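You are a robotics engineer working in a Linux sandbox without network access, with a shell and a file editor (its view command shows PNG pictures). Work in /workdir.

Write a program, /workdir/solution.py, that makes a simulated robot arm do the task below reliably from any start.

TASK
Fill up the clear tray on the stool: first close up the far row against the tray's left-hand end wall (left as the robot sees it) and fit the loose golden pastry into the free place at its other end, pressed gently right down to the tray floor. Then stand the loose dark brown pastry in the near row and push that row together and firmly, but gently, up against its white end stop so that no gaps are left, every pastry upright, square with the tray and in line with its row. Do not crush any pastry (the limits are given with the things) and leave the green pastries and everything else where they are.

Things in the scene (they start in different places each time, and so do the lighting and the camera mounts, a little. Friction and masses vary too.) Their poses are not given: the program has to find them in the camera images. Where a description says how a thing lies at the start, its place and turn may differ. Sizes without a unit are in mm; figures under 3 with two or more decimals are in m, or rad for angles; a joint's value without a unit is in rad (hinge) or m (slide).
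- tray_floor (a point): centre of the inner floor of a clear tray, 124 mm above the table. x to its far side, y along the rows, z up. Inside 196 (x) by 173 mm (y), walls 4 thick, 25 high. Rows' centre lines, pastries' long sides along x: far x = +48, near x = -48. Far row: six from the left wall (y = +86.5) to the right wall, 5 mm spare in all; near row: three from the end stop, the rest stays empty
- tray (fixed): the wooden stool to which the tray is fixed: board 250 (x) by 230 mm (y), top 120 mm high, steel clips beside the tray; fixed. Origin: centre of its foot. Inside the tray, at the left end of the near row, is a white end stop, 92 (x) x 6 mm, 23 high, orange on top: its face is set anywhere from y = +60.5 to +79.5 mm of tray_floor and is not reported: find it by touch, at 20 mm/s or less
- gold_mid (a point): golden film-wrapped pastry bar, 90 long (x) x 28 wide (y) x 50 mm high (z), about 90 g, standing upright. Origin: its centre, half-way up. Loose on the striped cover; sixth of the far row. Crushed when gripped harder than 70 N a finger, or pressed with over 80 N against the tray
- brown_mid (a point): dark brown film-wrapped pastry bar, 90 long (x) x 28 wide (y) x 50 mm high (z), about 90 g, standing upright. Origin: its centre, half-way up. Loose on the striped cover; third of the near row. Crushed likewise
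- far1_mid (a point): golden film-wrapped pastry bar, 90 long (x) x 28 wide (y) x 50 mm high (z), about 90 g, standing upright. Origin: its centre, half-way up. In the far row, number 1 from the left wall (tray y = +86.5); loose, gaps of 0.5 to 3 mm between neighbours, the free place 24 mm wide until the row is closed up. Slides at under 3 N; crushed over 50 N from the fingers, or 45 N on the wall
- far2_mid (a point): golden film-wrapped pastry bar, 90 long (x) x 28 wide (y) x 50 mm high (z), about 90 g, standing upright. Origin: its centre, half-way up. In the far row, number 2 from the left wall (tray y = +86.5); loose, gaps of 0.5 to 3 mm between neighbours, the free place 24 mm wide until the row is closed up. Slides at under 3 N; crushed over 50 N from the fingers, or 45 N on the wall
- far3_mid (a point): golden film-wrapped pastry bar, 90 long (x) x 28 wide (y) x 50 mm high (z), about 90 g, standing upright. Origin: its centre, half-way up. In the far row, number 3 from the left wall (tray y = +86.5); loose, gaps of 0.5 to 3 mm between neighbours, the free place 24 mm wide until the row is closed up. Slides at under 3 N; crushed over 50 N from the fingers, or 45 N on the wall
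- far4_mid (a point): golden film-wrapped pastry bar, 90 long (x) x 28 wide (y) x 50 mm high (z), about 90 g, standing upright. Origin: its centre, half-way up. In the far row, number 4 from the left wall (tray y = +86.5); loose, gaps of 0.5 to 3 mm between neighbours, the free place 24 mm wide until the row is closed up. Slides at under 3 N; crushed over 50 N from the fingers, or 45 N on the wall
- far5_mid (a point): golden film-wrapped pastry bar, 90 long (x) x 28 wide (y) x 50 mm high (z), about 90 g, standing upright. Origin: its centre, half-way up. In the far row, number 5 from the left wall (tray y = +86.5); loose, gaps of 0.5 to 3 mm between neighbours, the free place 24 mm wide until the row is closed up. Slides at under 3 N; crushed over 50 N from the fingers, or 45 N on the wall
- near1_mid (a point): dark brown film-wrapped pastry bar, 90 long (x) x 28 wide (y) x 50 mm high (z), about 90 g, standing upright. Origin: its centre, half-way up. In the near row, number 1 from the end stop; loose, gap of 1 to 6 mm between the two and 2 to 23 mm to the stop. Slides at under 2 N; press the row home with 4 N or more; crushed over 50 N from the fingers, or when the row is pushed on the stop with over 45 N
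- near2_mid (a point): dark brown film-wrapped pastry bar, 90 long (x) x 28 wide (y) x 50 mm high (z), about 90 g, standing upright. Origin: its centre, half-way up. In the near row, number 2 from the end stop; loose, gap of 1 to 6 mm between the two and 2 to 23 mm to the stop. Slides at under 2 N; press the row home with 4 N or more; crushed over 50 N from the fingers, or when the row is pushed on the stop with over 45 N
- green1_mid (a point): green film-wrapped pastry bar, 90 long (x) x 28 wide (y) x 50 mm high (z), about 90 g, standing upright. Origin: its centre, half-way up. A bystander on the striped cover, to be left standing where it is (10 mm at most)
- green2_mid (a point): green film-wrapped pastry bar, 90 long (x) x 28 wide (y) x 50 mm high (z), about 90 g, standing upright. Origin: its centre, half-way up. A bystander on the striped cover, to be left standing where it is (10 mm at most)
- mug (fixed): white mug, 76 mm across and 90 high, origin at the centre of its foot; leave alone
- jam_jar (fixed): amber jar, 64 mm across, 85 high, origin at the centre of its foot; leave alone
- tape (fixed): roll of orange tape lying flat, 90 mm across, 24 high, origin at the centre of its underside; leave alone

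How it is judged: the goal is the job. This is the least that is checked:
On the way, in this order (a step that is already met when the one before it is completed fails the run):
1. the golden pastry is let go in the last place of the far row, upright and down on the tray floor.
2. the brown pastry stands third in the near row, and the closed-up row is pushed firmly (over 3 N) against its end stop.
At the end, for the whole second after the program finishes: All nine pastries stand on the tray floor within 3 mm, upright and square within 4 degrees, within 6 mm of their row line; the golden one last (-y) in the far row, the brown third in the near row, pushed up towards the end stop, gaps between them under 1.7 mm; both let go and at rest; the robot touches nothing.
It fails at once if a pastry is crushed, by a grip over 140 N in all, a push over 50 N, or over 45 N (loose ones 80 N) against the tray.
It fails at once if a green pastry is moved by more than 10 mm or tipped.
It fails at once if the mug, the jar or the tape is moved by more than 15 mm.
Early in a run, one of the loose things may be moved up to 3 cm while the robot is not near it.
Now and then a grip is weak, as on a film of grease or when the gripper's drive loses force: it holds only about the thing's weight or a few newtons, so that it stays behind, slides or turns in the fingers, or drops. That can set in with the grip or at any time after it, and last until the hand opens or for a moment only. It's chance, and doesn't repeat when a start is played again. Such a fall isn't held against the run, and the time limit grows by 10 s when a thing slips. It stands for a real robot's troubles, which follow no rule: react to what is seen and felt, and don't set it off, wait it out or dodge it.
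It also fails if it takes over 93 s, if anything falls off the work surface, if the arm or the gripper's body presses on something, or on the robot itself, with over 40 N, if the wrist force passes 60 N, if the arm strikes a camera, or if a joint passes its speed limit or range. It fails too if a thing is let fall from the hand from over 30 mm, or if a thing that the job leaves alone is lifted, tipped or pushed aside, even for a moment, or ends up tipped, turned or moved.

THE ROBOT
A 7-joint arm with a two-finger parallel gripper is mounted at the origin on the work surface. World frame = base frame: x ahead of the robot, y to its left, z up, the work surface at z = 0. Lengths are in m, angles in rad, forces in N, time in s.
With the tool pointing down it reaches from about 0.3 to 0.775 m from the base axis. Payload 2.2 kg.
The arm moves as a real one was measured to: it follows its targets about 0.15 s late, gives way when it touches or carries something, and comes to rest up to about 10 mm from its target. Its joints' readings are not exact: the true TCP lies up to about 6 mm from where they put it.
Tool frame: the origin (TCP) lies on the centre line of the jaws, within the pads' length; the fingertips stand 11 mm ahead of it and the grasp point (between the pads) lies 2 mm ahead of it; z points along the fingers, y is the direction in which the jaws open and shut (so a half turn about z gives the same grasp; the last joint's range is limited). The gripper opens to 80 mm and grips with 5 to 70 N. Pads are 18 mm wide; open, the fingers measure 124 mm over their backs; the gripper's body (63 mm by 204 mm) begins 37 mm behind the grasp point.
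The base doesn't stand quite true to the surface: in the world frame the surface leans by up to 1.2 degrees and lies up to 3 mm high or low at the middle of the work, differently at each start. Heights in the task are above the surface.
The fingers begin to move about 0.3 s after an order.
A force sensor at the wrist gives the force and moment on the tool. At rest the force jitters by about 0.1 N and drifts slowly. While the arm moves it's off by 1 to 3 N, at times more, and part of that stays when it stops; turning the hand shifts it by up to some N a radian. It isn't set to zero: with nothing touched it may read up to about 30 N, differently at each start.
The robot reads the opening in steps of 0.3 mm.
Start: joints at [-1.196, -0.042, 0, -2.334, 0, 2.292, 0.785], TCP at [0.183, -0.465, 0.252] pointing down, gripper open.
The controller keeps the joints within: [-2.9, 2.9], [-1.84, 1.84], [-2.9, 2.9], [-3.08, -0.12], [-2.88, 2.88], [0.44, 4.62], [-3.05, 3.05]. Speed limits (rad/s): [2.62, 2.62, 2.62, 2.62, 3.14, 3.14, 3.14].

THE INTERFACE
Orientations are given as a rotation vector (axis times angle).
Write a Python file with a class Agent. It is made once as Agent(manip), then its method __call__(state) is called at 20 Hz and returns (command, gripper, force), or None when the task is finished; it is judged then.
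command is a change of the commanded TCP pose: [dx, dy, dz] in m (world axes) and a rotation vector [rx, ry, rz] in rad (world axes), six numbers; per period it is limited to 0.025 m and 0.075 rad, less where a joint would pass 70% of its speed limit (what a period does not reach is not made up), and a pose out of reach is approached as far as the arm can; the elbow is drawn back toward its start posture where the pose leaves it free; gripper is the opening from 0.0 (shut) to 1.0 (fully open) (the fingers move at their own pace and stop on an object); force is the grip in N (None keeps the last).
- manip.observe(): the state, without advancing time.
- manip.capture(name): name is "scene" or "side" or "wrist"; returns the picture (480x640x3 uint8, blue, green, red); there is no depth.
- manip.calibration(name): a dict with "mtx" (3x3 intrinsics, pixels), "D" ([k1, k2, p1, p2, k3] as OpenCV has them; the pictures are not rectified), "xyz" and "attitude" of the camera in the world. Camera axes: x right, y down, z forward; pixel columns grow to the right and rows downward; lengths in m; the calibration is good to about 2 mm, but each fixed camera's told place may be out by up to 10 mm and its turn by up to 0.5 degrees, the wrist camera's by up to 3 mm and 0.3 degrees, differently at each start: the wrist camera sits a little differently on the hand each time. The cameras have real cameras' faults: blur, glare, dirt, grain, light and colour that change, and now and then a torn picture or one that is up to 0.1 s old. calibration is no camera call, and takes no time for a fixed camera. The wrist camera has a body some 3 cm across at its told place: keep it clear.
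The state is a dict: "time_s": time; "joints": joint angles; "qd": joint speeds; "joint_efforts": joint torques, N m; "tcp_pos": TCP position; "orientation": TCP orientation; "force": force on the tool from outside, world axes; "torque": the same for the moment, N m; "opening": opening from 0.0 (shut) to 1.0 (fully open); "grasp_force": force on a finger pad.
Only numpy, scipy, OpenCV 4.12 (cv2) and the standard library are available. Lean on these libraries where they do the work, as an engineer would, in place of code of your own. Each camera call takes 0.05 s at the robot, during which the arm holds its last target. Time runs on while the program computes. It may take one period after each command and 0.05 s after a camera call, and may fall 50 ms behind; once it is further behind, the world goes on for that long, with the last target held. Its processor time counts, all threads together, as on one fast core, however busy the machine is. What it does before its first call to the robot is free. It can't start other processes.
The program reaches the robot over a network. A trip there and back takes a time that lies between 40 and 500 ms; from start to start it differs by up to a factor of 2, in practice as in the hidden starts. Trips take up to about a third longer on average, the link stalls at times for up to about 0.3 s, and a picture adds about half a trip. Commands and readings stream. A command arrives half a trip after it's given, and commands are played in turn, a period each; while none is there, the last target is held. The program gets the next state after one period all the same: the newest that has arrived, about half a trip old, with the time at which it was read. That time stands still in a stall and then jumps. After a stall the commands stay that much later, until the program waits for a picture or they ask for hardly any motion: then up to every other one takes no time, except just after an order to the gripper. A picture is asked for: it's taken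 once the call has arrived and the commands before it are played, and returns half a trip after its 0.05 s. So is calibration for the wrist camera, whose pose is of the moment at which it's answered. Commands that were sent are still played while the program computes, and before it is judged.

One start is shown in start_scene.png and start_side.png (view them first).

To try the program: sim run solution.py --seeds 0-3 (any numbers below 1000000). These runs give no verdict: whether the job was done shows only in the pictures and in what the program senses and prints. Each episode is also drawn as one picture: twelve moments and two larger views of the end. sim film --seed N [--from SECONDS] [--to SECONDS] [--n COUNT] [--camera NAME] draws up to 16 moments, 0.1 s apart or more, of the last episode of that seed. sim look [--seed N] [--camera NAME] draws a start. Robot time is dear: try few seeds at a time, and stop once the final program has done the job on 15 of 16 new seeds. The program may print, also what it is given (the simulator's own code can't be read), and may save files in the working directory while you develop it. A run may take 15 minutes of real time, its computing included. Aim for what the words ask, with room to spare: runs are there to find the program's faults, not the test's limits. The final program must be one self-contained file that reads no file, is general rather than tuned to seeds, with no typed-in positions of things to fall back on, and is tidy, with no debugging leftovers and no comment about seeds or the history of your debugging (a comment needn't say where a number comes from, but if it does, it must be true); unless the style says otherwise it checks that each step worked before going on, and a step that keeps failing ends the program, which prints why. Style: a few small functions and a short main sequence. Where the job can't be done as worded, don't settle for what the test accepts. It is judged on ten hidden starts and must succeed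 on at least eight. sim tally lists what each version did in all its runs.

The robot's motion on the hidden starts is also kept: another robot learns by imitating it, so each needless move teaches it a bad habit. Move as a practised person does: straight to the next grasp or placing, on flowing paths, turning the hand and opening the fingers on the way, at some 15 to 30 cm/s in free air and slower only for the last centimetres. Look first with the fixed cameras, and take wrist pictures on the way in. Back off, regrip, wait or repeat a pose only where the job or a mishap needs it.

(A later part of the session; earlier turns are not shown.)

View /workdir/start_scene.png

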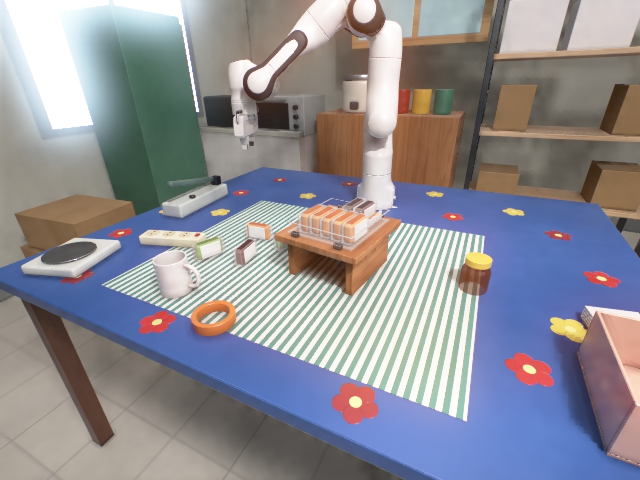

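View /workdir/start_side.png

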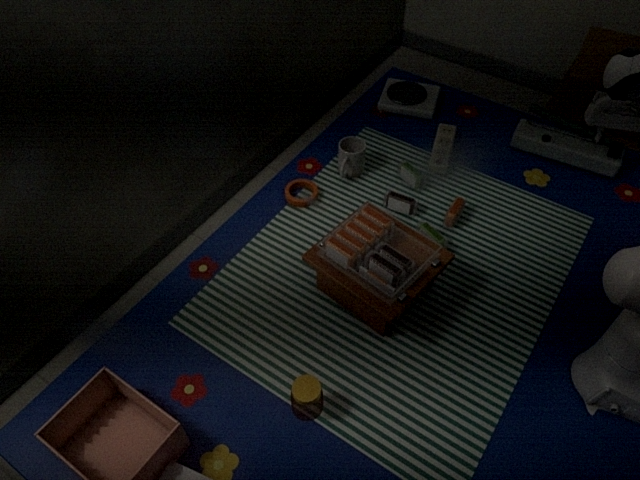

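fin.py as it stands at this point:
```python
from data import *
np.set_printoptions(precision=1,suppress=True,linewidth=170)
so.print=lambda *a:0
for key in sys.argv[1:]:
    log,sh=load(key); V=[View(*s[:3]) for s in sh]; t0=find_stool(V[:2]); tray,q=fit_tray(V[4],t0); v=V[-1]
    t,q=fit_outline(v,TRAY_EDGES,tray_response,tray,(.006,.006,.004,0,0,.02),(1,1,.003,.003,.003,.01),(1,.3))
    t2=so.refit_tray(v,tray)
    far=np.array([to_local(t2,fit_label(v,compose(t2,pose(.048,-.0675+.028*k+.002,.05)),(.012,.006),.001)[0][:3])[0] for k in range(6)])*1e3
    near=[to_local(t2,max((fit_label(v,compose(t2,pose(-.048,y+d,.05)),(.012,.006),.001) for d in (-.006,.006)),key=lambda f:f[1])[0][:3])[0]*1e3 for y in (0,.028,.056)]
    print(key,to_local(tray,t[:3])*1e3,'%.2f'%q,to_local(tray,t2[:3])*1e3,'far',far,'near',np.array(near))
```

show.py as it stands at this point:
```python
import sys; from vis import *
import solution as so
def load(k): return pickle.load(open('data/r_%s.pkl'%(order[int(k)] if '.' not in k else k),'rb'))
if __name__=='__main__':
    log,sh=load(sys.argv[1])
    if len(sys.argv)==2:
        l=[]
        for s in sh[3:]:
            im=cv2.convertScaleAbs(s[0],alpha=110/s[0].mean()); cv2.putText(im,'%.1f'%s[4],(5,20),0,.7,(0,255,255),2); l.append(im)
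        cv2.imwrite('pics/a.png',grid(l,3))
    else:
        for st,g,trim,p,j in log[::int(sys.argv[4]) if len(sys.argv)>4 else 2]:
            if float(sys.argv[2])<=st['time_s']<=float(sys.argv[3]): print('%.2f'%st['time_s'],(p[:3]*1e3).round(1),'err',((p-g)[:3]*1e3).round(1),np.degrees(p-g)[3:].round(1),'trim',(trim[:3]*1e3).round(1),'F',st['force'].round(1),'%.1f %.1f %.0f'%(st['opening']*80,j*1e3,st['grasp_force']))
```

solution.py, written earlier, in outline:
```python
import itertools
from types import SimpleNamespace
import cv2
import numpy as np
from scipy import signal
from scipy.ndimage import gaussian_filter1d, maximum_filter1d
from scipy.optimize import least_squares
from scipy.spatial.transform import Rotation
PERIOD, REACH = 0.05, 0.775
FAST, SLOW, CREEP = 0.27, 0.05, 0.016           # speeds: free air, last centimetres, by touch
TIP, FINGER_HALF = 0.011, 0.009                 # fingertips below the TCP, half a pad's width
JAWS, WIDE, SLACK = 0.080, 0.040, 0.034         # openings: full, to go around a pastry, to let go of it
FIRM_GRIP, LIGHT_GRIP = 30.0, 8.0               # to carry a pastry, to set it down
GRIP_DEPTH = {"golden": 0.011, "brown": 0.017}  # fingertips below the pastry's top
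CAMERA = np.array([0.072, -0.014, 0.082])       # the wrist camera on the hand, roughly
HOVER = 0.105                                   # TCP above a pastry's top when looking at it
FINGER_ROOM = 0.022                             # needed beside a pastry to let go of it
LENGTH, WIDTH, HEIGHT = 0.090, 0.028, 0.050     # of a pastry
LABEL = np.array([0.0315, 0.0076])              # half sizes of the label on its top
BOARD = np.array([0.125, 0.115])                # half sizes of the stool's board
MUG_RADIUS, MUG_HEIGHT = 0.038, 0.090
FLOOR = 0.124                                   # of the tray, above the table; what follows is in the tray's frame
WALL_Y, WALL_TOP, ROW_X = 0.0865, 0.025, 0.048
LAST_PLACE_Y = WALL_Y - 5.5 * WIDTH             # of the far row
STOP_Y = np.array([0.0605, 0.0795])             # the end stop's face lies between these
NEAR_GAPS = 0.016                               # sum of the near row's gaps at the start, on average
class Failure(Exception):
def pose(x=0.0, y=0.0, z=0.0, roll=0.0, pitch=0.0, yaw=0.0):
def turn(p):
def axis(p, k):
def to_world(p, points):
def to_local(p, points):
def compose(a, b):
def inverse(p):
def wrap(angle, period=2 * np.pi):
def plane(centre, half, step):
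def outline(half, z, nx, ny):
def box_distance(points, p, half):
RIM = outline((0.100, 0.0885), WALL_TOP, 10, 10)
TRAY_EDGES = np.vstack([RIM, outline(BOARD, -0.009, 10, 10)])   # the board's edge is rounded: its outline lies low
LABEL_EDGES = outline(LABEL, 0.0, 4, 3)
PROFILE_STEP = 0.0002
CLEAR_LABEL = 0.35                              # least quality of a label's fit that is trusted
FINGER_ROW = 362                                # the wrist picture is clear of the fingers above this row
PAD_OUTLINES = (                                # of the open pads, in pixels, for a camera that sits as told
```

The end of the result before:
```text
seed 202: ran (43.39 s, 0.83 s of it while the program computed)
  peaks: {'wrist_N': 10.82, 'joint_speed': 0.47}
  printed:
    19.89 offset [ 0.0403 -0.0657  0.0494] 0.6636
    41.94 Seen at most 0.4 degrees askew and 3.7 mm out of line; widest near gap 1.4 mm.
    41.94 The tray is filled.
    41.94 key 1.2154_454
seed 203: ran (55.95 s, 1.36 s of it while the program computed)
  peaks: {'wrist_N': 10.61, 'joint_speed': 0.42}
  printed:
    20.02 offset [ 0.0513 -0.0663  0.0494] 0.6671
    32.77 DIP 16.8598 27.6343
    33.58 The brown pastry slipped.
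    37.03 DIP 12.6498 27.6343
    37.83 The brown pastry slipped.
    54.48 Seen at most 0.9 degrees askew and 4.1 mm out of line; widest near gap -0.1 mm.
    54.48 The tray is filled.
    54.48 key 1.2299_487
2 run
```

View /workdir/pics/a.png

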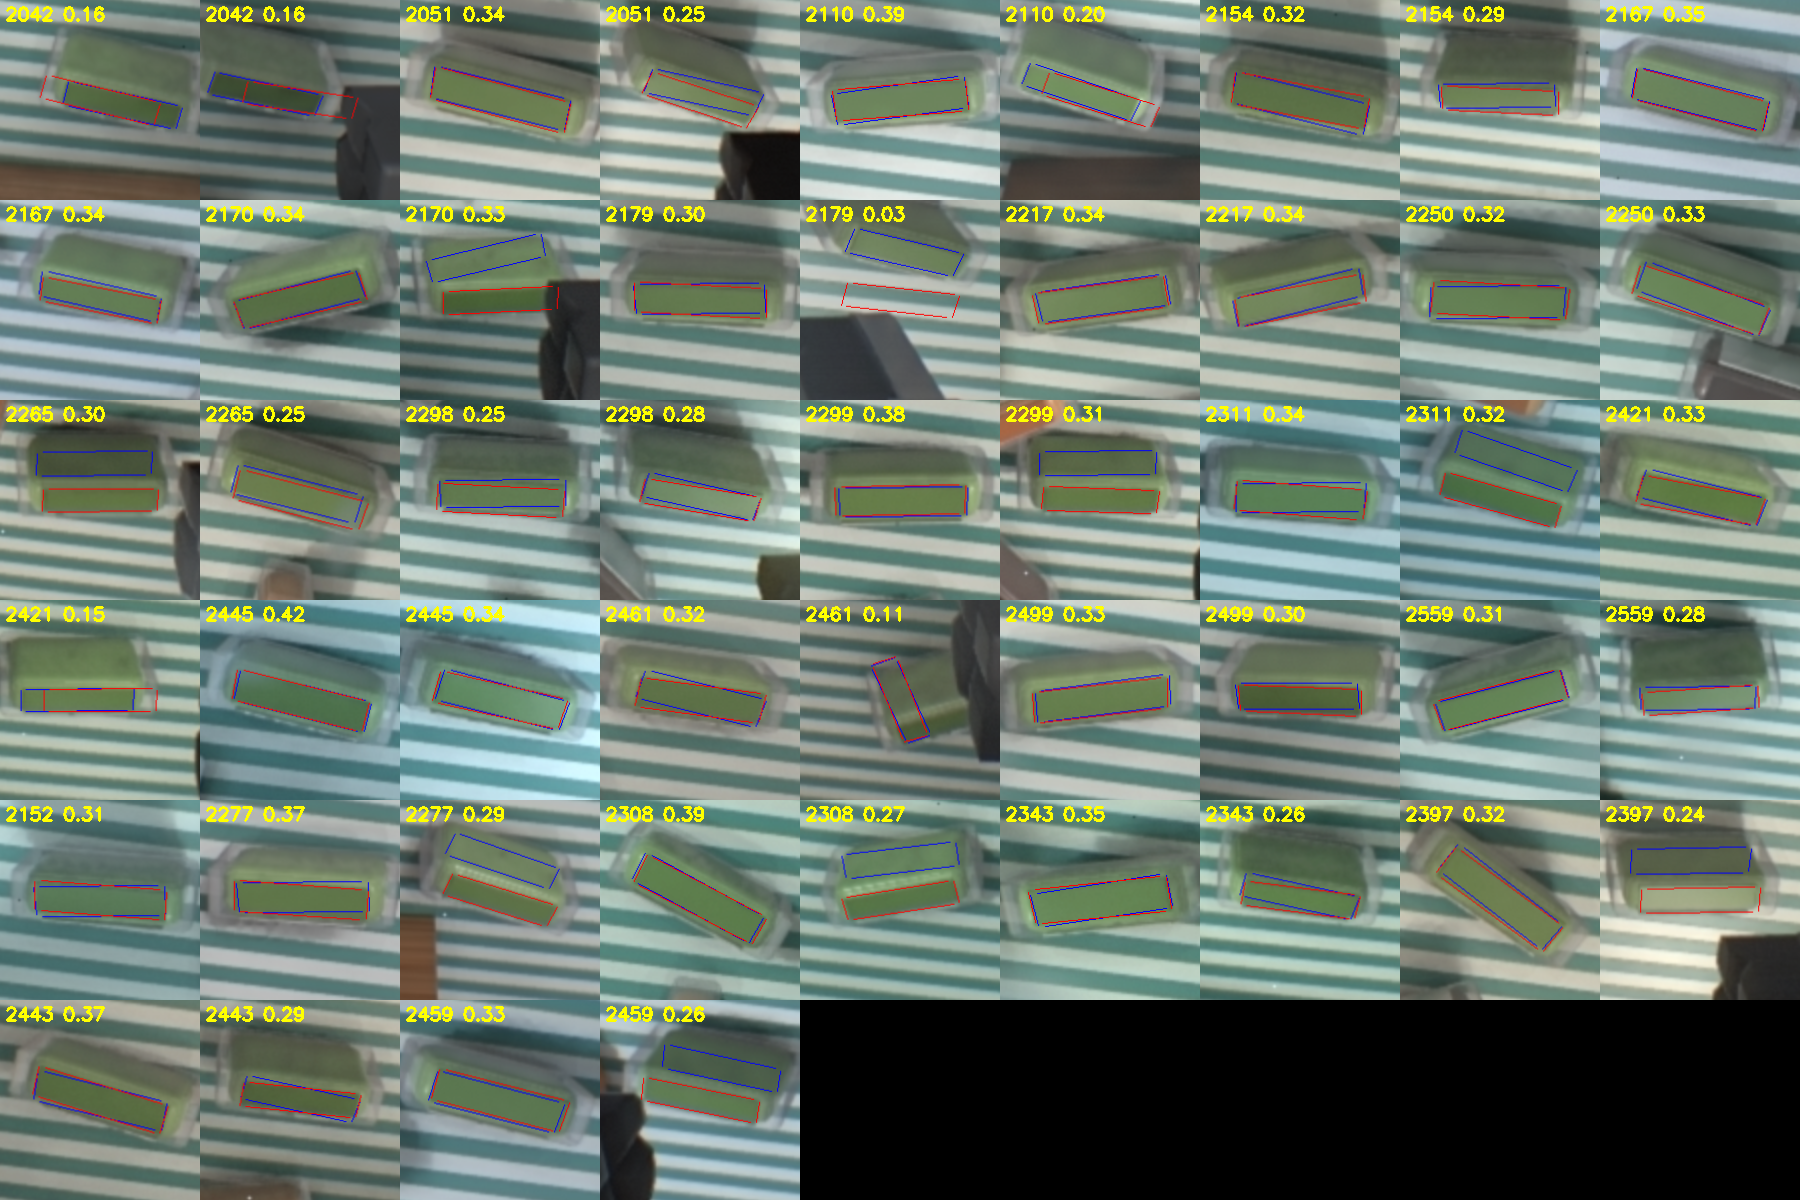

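```bash
cd /workdir && python3 fin.py 1.2154_454 1.2299_487; python3 show.py 1.2154_454 19.3 23.4 3; echo; python3 show.py 1.2299_487 31.8 33.6 2; echo;  python3 show.py 1.2299_487 36.3 37.6 2; python3 show.py 1.2299_487
```

View /workdir/pics/a.png

```text
1.2154_454 [ 0.5 -0.   1.1] 0.49 [0.9 0.  0.1] far [48.5 46.4 45.9 47.3 46.1 46.3] near [-48.6 -49.7 -51.7]
1.2299_487 [-0.3 -0.8  0.8] 0.44 [-0.1 -0.8  0. ] far [48.  48.7 46.9 48.2 47.6 46.2] near [-50.5 -51.4 -49.9]
19.41 [566.6 146.7 189.6] err [-0.3 -0.8 -1.5] [-0.4  0.1 -0.7] trim [0.8 2.7 3.5] F [-10.1 -12.1  12.2] 27.6 34.0 8
19.56 [566.7 147.3 189.7] err [-0.3 -0.2 -1.4] [-0.3  0.1 -0.8] trim [0.9 2.8 3.9] F [-10.3 -12.   13.1] 29.4 34.0 0
19.71 [567.  147.7 189.8] err [ 0.   0.2 -1.3] [-0.2 -0.  -0.9] trim [0.9 2.8 4.3] F [-10.3 -12.2  13.2] 33.9 34.0 0
19.99 [567.1 147.7 189.8] err [ 0.9  0.8 -1.2] [-0.1 -0.  -0.8] trim [0.8 2.7 4.7] F [-10.2 -12.1  13.1] 33.9 0.0 0
20.14 [567.2 147.7 189.7] err [ 4.1  3.  -0.7] [-0.1 -0.  -0.7] trim [0.8 2.7 5.1] F [-10.  -12.1  13.2] 33.9 0.0 0
20.29 [567.5 147.1 190. ] err [7.4 4.6 0.2] [ 0.  -0.1 -0.3] trim [0.6 2.7 5.5] F [ -9.8 -11.8  12.5] 32.4 0.0 0
20.44 [565.7 143.8 192.8] err [6.1 1.7 3.1] [ 0.4 -0.1  0.5] trim [0.4 3.1 5.2] F [ -9.6 -12.4  13.2] 19.3 0.0 0
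20.59 [562.6 140.5 194. ] err [ 3.  -1.5  4.3] [0.8 0.  0.9] trim [0.  3.9 4.2] F [-10.1 -12.2  13.1] 4.5 0.0 0
20.74 [561.6 140.3 193.2] err [ 1.9 -1.7  5.9] [0.8 0.1 0.9] trim [-0.3  4.6  4.2] F [-10.2 -12.   13. ] 0.6 0.0 0
20.89 [560.8 141.  192.3] err [ 1.2 -1.1  7.4] [0.8 0.1 1. ] trim [-0.7  5.1  4.2] F [-10.1 -11.9  13.3] 0.6 0.0 0
21.04 [559.  141.9 189.7] err [-0.7 -0.2  7.2] [0.8 0.2 1.1] trim [-0.7  5.2  4.2] F [-10.3 -12.   13.1] 0.6 0.0 0
21.19 [558.6 142.4 187. ] err [-1.1  0.4  6.8] [0.7 0.1 1.1] trim [-0.4  5.1  4.2] F [-10.4 -12.1  15.9] 0.6 0.0 1
21.34 [558.7 142.6 186.9] err [-1.   0.5  7.5] [0.6 0.  0.9] trim [-0.1  5.   4.2] F [-10.9 -12.5  17.2] 0.6 0.0 2
21.49 [558.9 142.8 186.9] err [-1.8  0.6  7.5] [ 0.5 -0.1  0.5] trim [0.1 4.8 4.2] F [-11.1 -12.8  18.7] 0.6 0.0 3
21.64 [558.9 142.8 186.8] err [-3.9  0.5  7.5] [ 0.5 -0.1  0.1] trim [0.3 4.6 4.2] F [-11.  -12.8  19.6] 0.6 0.0 3
21.79 [559.4 142.9 186.9] err [-5.8  0.3  7.5] [ 0.4 -0.1 -0. ] trim [0.5 4.4 4.2] F [-11.6 -12.8  18. ] 0.6 0.0 2
21.94 [562.  143.1 186.9] err [-4.9  0.3  7.5] [ 0.3 -0.2  0. ] trim [0.5 4.1 4.2] F [-11.6 -12.3  17.3] 0.6 0.0 2
22.09 [564.5 143.3 186.9] err [-2.8  0.5  7.6] [ 0.2 -0.1  0.1] trim [0.5 3.9 4.2] F [-11.  -12.1  17.6] 0.6 0.0 2
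22.24 [565.9 143.3 186.9] err [-1.2 -1.   7.6] [ 0.1 -0.1  0.2] trim [0.5 3.8 4.2] F [-11.2 -12.1  17.5] 0.6 0.0 2
22.39 [566.1 143.4 186.9] err [-0.9 -3.4  7.5] [ 0.  -0.1  0.2] trim [0.6 3.8 4.2] F [-11.  -12.6  17.5] 0.6 0.0 2
22.54 [566.2 143.9 186.9] err [-0.6 -5.3  7.6] [-0.2 -0.  -0.4] trim [0.8 3.8 4.2] F [-10.3 -15.6  17.1] 0.6 0.0 2
22.69 [566.2 146.  187. ] err [-0.4 -5.6  7.6] [-0.4 -0.1 -1.2] trim [1.1 3.9 4.2] F [ -9.7 -16.1  17.6] 0.6 0.0 2
22.84 [566.1 149.3 187. ] err [-0.7  0.9 -0.6] [-0.5 -0.1 -1.2] trim [1.3 3.8 4.2] F [-10.  -16.3  17.4] 0.6 40.0 2
22.99 [566.1 151.6 187.4] err [-0.7  3.4 -7.4] [-0.5 -0.  -1.1] trim [1.5 3.  4.1] F [-10.1 -12.1  12.6] 0.6 40.0 0
23.14 [566.9 153.1 189.8] err [  1.9  13.4 -16.1] [-0.5  0.1 -2.7] trim [1.6 1.8 4.1] F [ -9.9 -11.9  12.6] 0.6 40.0 0
23.29 [568.1 151.1 198. ] err [ 9.  40.3 -9. ] [-0.6  0.2 -8.4] trim [1.4 0.9 4. ] F [ -9.1 -10.4  13.3] 10.4 40.0 0

31.88 [507.5 -49.3  55.3] err [0.8 0.1 8.4] [ 0.1  0.1 -0.1] trim [ 2.4 -0.4  3.4] F [-8.5 17.   5.7] 40.1 40.0 0
31.98 [507.1 -49.3  51.2] err [0.4 0.1 4.4] [ 0.   0.2 -0.1] trim [ 2.3 -0.4  3.4] F [-8.4 16.7  6.2] 40.1 40.0 0
32.08 [506.6 -49.3  49. ] err [-0.1  0.1  2.2] [-0.   0.2 -0. ] trim [ 2.3 -0.4  3.5] F [-9.  16.8  5.8] 40.1 40.0 0
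32.17 [506.4 -49.3  48.6] err [-0.3  0.1  1.8] [-0.1  0.2 -0. ] trim [ 2.4 -0.5  3.5] F [-8.8 16.9  6.1] 40.1 0.0 0
32.27 [506.5 -49.3  48.6] err [-0.2  0.1  1.8] [-0.1  0.2 -0. ] trim [ 2.4 -0.5  3.4] F [-8.6 16.9  6.1] 40.1 0.0 0
32.38 [506.6 -49.3  48.6] err [-0.1  0.1  1.8] [-0.1  0.2 -0. ] trim [ 2.4 -0.5  3.1] F [-8.8 16.8  6.1] 40.1 0.0 0
32.48 [506.7 -49.4  48.7] err [0.  0.1 1.9] [-0.1  0.1  0. ] trim [ 2.4 -0.5  2.7] F [-8.7 16.8  5.9] 39.8 0.0 0
32.58 [506.8 -49.4  48.7] err [0.1 0.  1.9] [-0.1  0.1  0. ] trim [ 2.4 -0.5  2.3] F [-8.8 16.7  6.1] 33.0 0.0 0
32.67 [506.9 -49.4  48.5] err [ 0.2 -0.   1.6] [-0.1  0.1  0. ] trim [ 2.4 -0.5  2. ] F [-9.1 16.9  6.8] 27.6 0.0 30
32.77 [506.9 -49.4  48.6] err [ 0.2 -0.  -1.2] [-0.1  0.   0. ] trim [ 2.4 -0.5  1.6] F [-9.1 16.8  7.1] 27.6 0.0 30
32.88 [506.9 -49.5  48.5] err [  0.3  -0.1 -10.2] [-0.1  0.   0. ] trim [ 2.3 -0.5  1.3] F [-8.7 16.9  6.2] 27.9 0.0 3
32.98 [507.  -49.5  48.5] err [  0.3  -0.1 -25.4] [-0.1  0.   0. ] trim [ 2.3 -0.5  1.2] F [-8.9 16.8  5.4] 27.9 0.0 2
33.08 [508.  -49.6  51.5] err [  1.3  -0.2 -40.2] [-0.  -0.1  0. ] trim [ 2.1 -0.5  1.2] F [-8.7 17.   3.9] 27.9 0.0 2
33.17 [508.6 -49.9  62.5] err [  1.9  -0.5 -47.3] [-0.2  0.   0. ] trim [ 2.  -0.5  1.2] F [-8.6 16.3  4.6] 27.9 0.0 2
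33.27 [508.8 -50.2  80.3] err [  2.1  -0.7 -44.8] [-0.3  0.2  0. ] trim [ 1.8 -0.4  1.2] F [-8.5 16.7  6.1] 13.4 0.0 0
33.38 [508.5 -50.5 100.3] err [  1.8  -1.1 -32.3] [-0.4  0.2  0. ] trim [ 1.7 -0.3  1.2] F [-9.2 17.3  6.6] 1.8 0.0 0
33.48 [507.9 -50.7 118.7] err [  1.2  -1.3 -17.6] [-0.5  0.1 -0. ] trim [ 1.6 -0.3  1.2] F [-8.4 16.9  6.7] 0.6 0.0 0
33.58 [508.1 -50.8 131. ] err [ 1.4 -1.4 -6.5] [-0.4 -0.  -0. ] trim [ 1.5 -0.1  1.2] F [-9.3 16.2  6.8] 0.6 40.0 0

36.33 [506.2 -48.4  49.2] err [-0.7  1.2  2.8] [0.1 0.2 0.3] trim [2.3 2.  3. ] F [-9.2 16.9  5.6] 40.1 40.0 0
36.43 [506.  -48.4  47.8] err [-0.8  1.1  1.5] [0.  0.2 0.3] trim [2.4 1.8 3. ] F [-9.  16.9  6. ] 40.1 0.0 0
36.53 [506.1 -48.6  47.8] err [-0.7  0.9  1.4] [0.  0.2 0.2] trim [2.6 1.6 3. ] F [-8.8 16.8  6.1] 40.1 0.0 0
36.63 [506.3 -48.9  47.9] err [-0.6  0.6  1.5] [0.  0.2 0.2] trim [2.7 1.5 2.8] F [-8.8 16.8  6. ] 40.1 0.0 0
36.73 [506.4 -49.   47.9] err [-0.5  0.5  1.6] [0.  0.2 0.2] trim [2.8 1.4 2.5] F [-8.7 16.9  6. ] 39.8 0.0 0
36.83 [506.4 -49.2  47.9] err [-0.4  0.3  1.6] [0.  0.1 0.2] trim [2.9 1.3 2.2] F [-8.7 16.8  6. ] 33.0 0.0 0
36.93 [506.5 -49.3  47.9] err [-0.3  0.2  1.4] [0.  0.1 0.2] trim [2.9 1.3 1.9] F [-9.  16.9  6.6] 27.6 0.0 30
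37.03 [506.6 -49.3  47.9] err [-0.3  0.2 -1.3] [0.  0.1 0.2] trim [3.  1.2 1.6] F [-9.  16.9  6.9] 27.6 0.0 30
37.13 [506.6 -49.4  47.9] err [ -0.3   0.1 -10.3] [-0.   0.1  0.2] trim [3.1 1.2 1.3] F [-8.8 16.9  6.4] 27.9 0.0 6
37.23 [506.8 -49.4  48.1] err [ -0.1   0.1 -25.5] [0.  0.1 0.2] trim [3.1 1.1 1.2] F [-9.1 16.9  5.4] 27.9 0.0 6
37.33 [507.8 -49.7  51.1] err [  1.   -0.2 -40.3] [ 0.1 -0.1  0.2] trim [3.  1.2 1.2] F [-9.2 16.5  4.2] 27.9 0.0 6
37.43 [508.6 -49.9  61.9] err [  1.8  -0.4 -47.4] [-0.1  0.1  0.2] trim [2.9 1.2 1.2] F [-8.9 16.2  4.5] 27.6 0.0 6
37.53 [509.5 -50.1  79.8] err [  2.6  -0.6 -44.9] [-0.2  0.3  0.2] trim [2.7 1.2 1.2] F [-9.5 17.   6. ] 13.4 0.0 0
```

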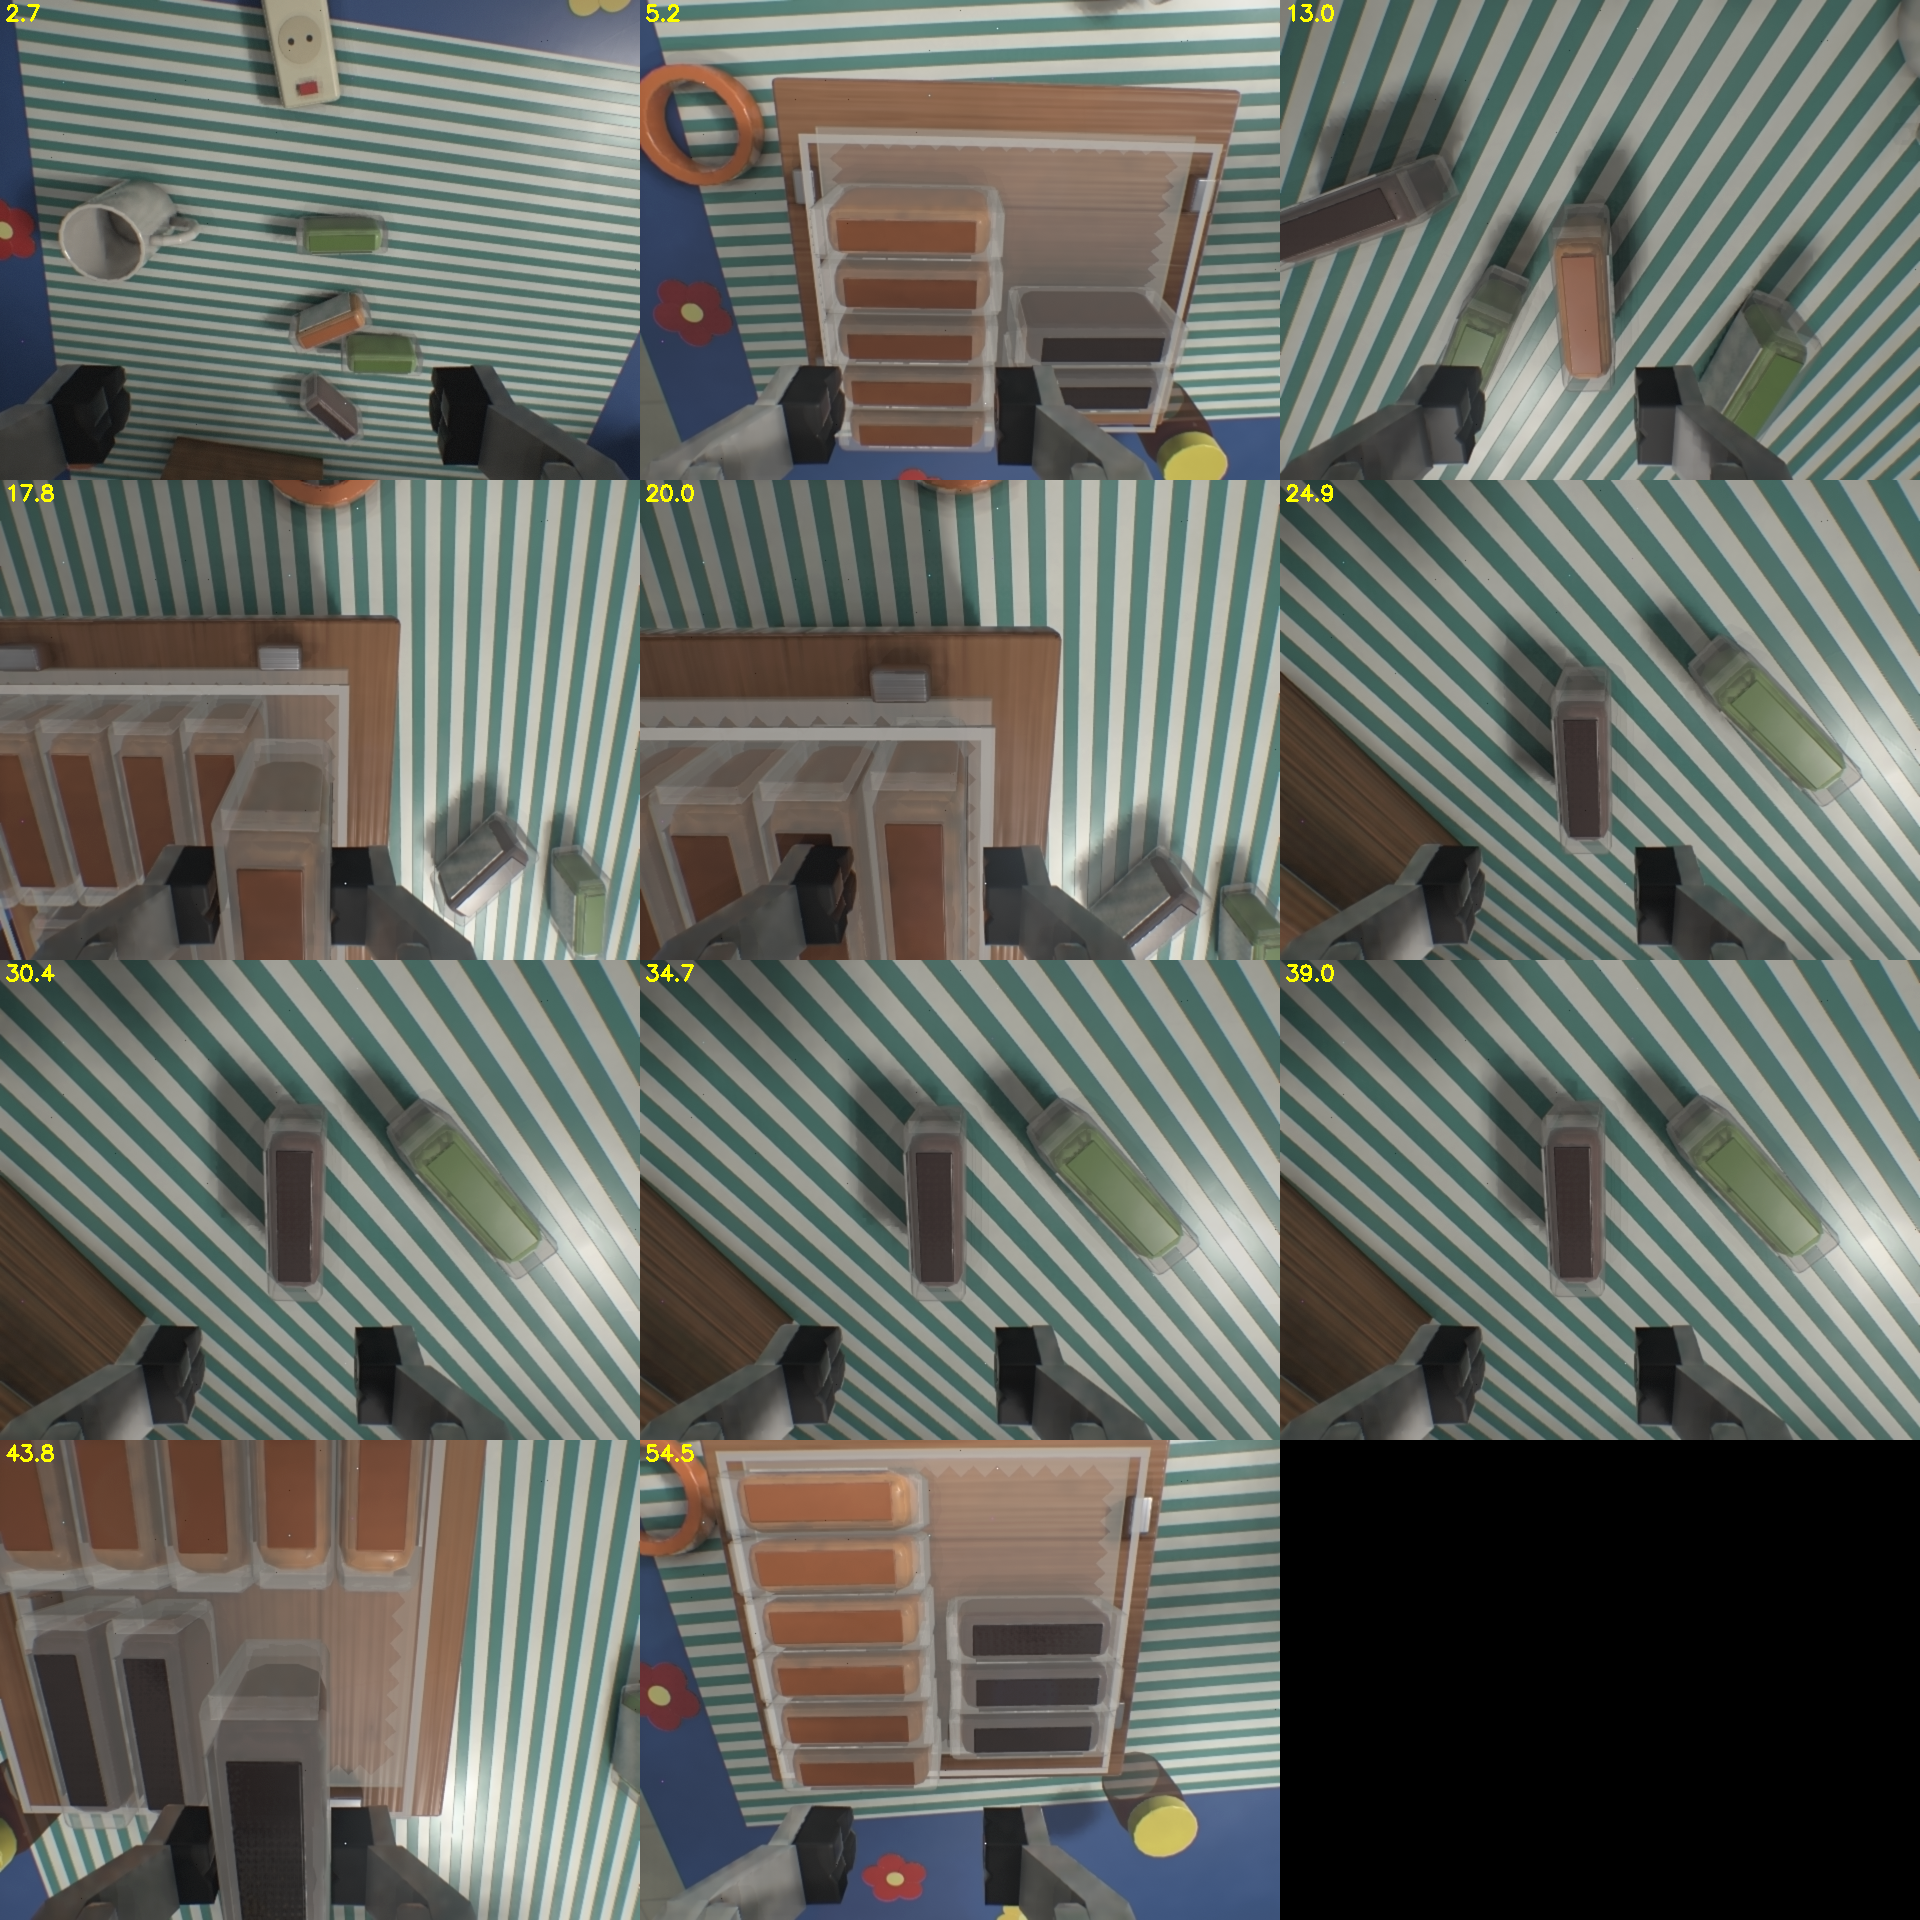

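```bash
cd /workdir && cat > t13.py <<'E'
from show import *; from solution import *
np.set_printoptions(precision=2,suppress=True,linewidth=200)
out=[]
for key in sys.argv[1:]:
    log,sh=load(key); V=[View(*s[:3]) for s in sh]; t0=find_stool(V[:2]); tray,q=fit_tray(V[4],t0); v=V[-1]
    L=[l for l in log if l[0]['time_s']>sh[-1][4]-5]
    tips=np.array([to_local(tray,to_world(l[3],np.array([0,0,-TIP]))) for l in L]); face=tips[tips[:,2]<.02,1].max()+FINGER_HALF
    tray=refit_tray(v,tray); Z=4
    im=cv2.resize(cv2.convertScaleAbs(sh[-1][0],alpha=170/sh[-1][0].mean()),None,fx=Z,fy=Z,interpolation=cv2.INTER_CUBIC)
    for k in (.42,1.42,2.42):
        p,q=fit_label(v,compose(tray,pose(-ROW_X,face+k*WIDTH,HEIGHT)),(.012,.006),.001); print(key,to_local(tray,p[:3])*1e3,q)
        for e in LABEL_EDGES:
            for u in ((v.project(to_world(p,e))+.5)*Z-.5).round().astype(int): cv2.circle(im,tuple(u),2,(0,255,0),-1)
        if k==1.42: c=v.project(p[:3])*Z
    out.append(cv2.getRectSubPix(im,(800,800),(float(c[0]),float(c[1]))))
cv2.imwrite('pics/a.png',grid(out,2))
E
python3 t13.py 1.2154_454 1.2299_487
```

View /workdir/pics/a.png

```text
1.2154_454 [-48.29  -2.94  50.  ] 0.48683483260018484
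1.2154_454 [-49.73  26.67  49.61] 0.35189478737967356
1.2154_454 [-51.73  54.18  49.68] 0.4531604221888951
1.2299_487 [-50.48  -2.83  49.06] 0.6750602040972028
1.2299_487 [-51.5   25.16  48.88] 0.6341377667018345
1.2299_487 [-49.93  52.62  49.13] 0.5685935020446777
```

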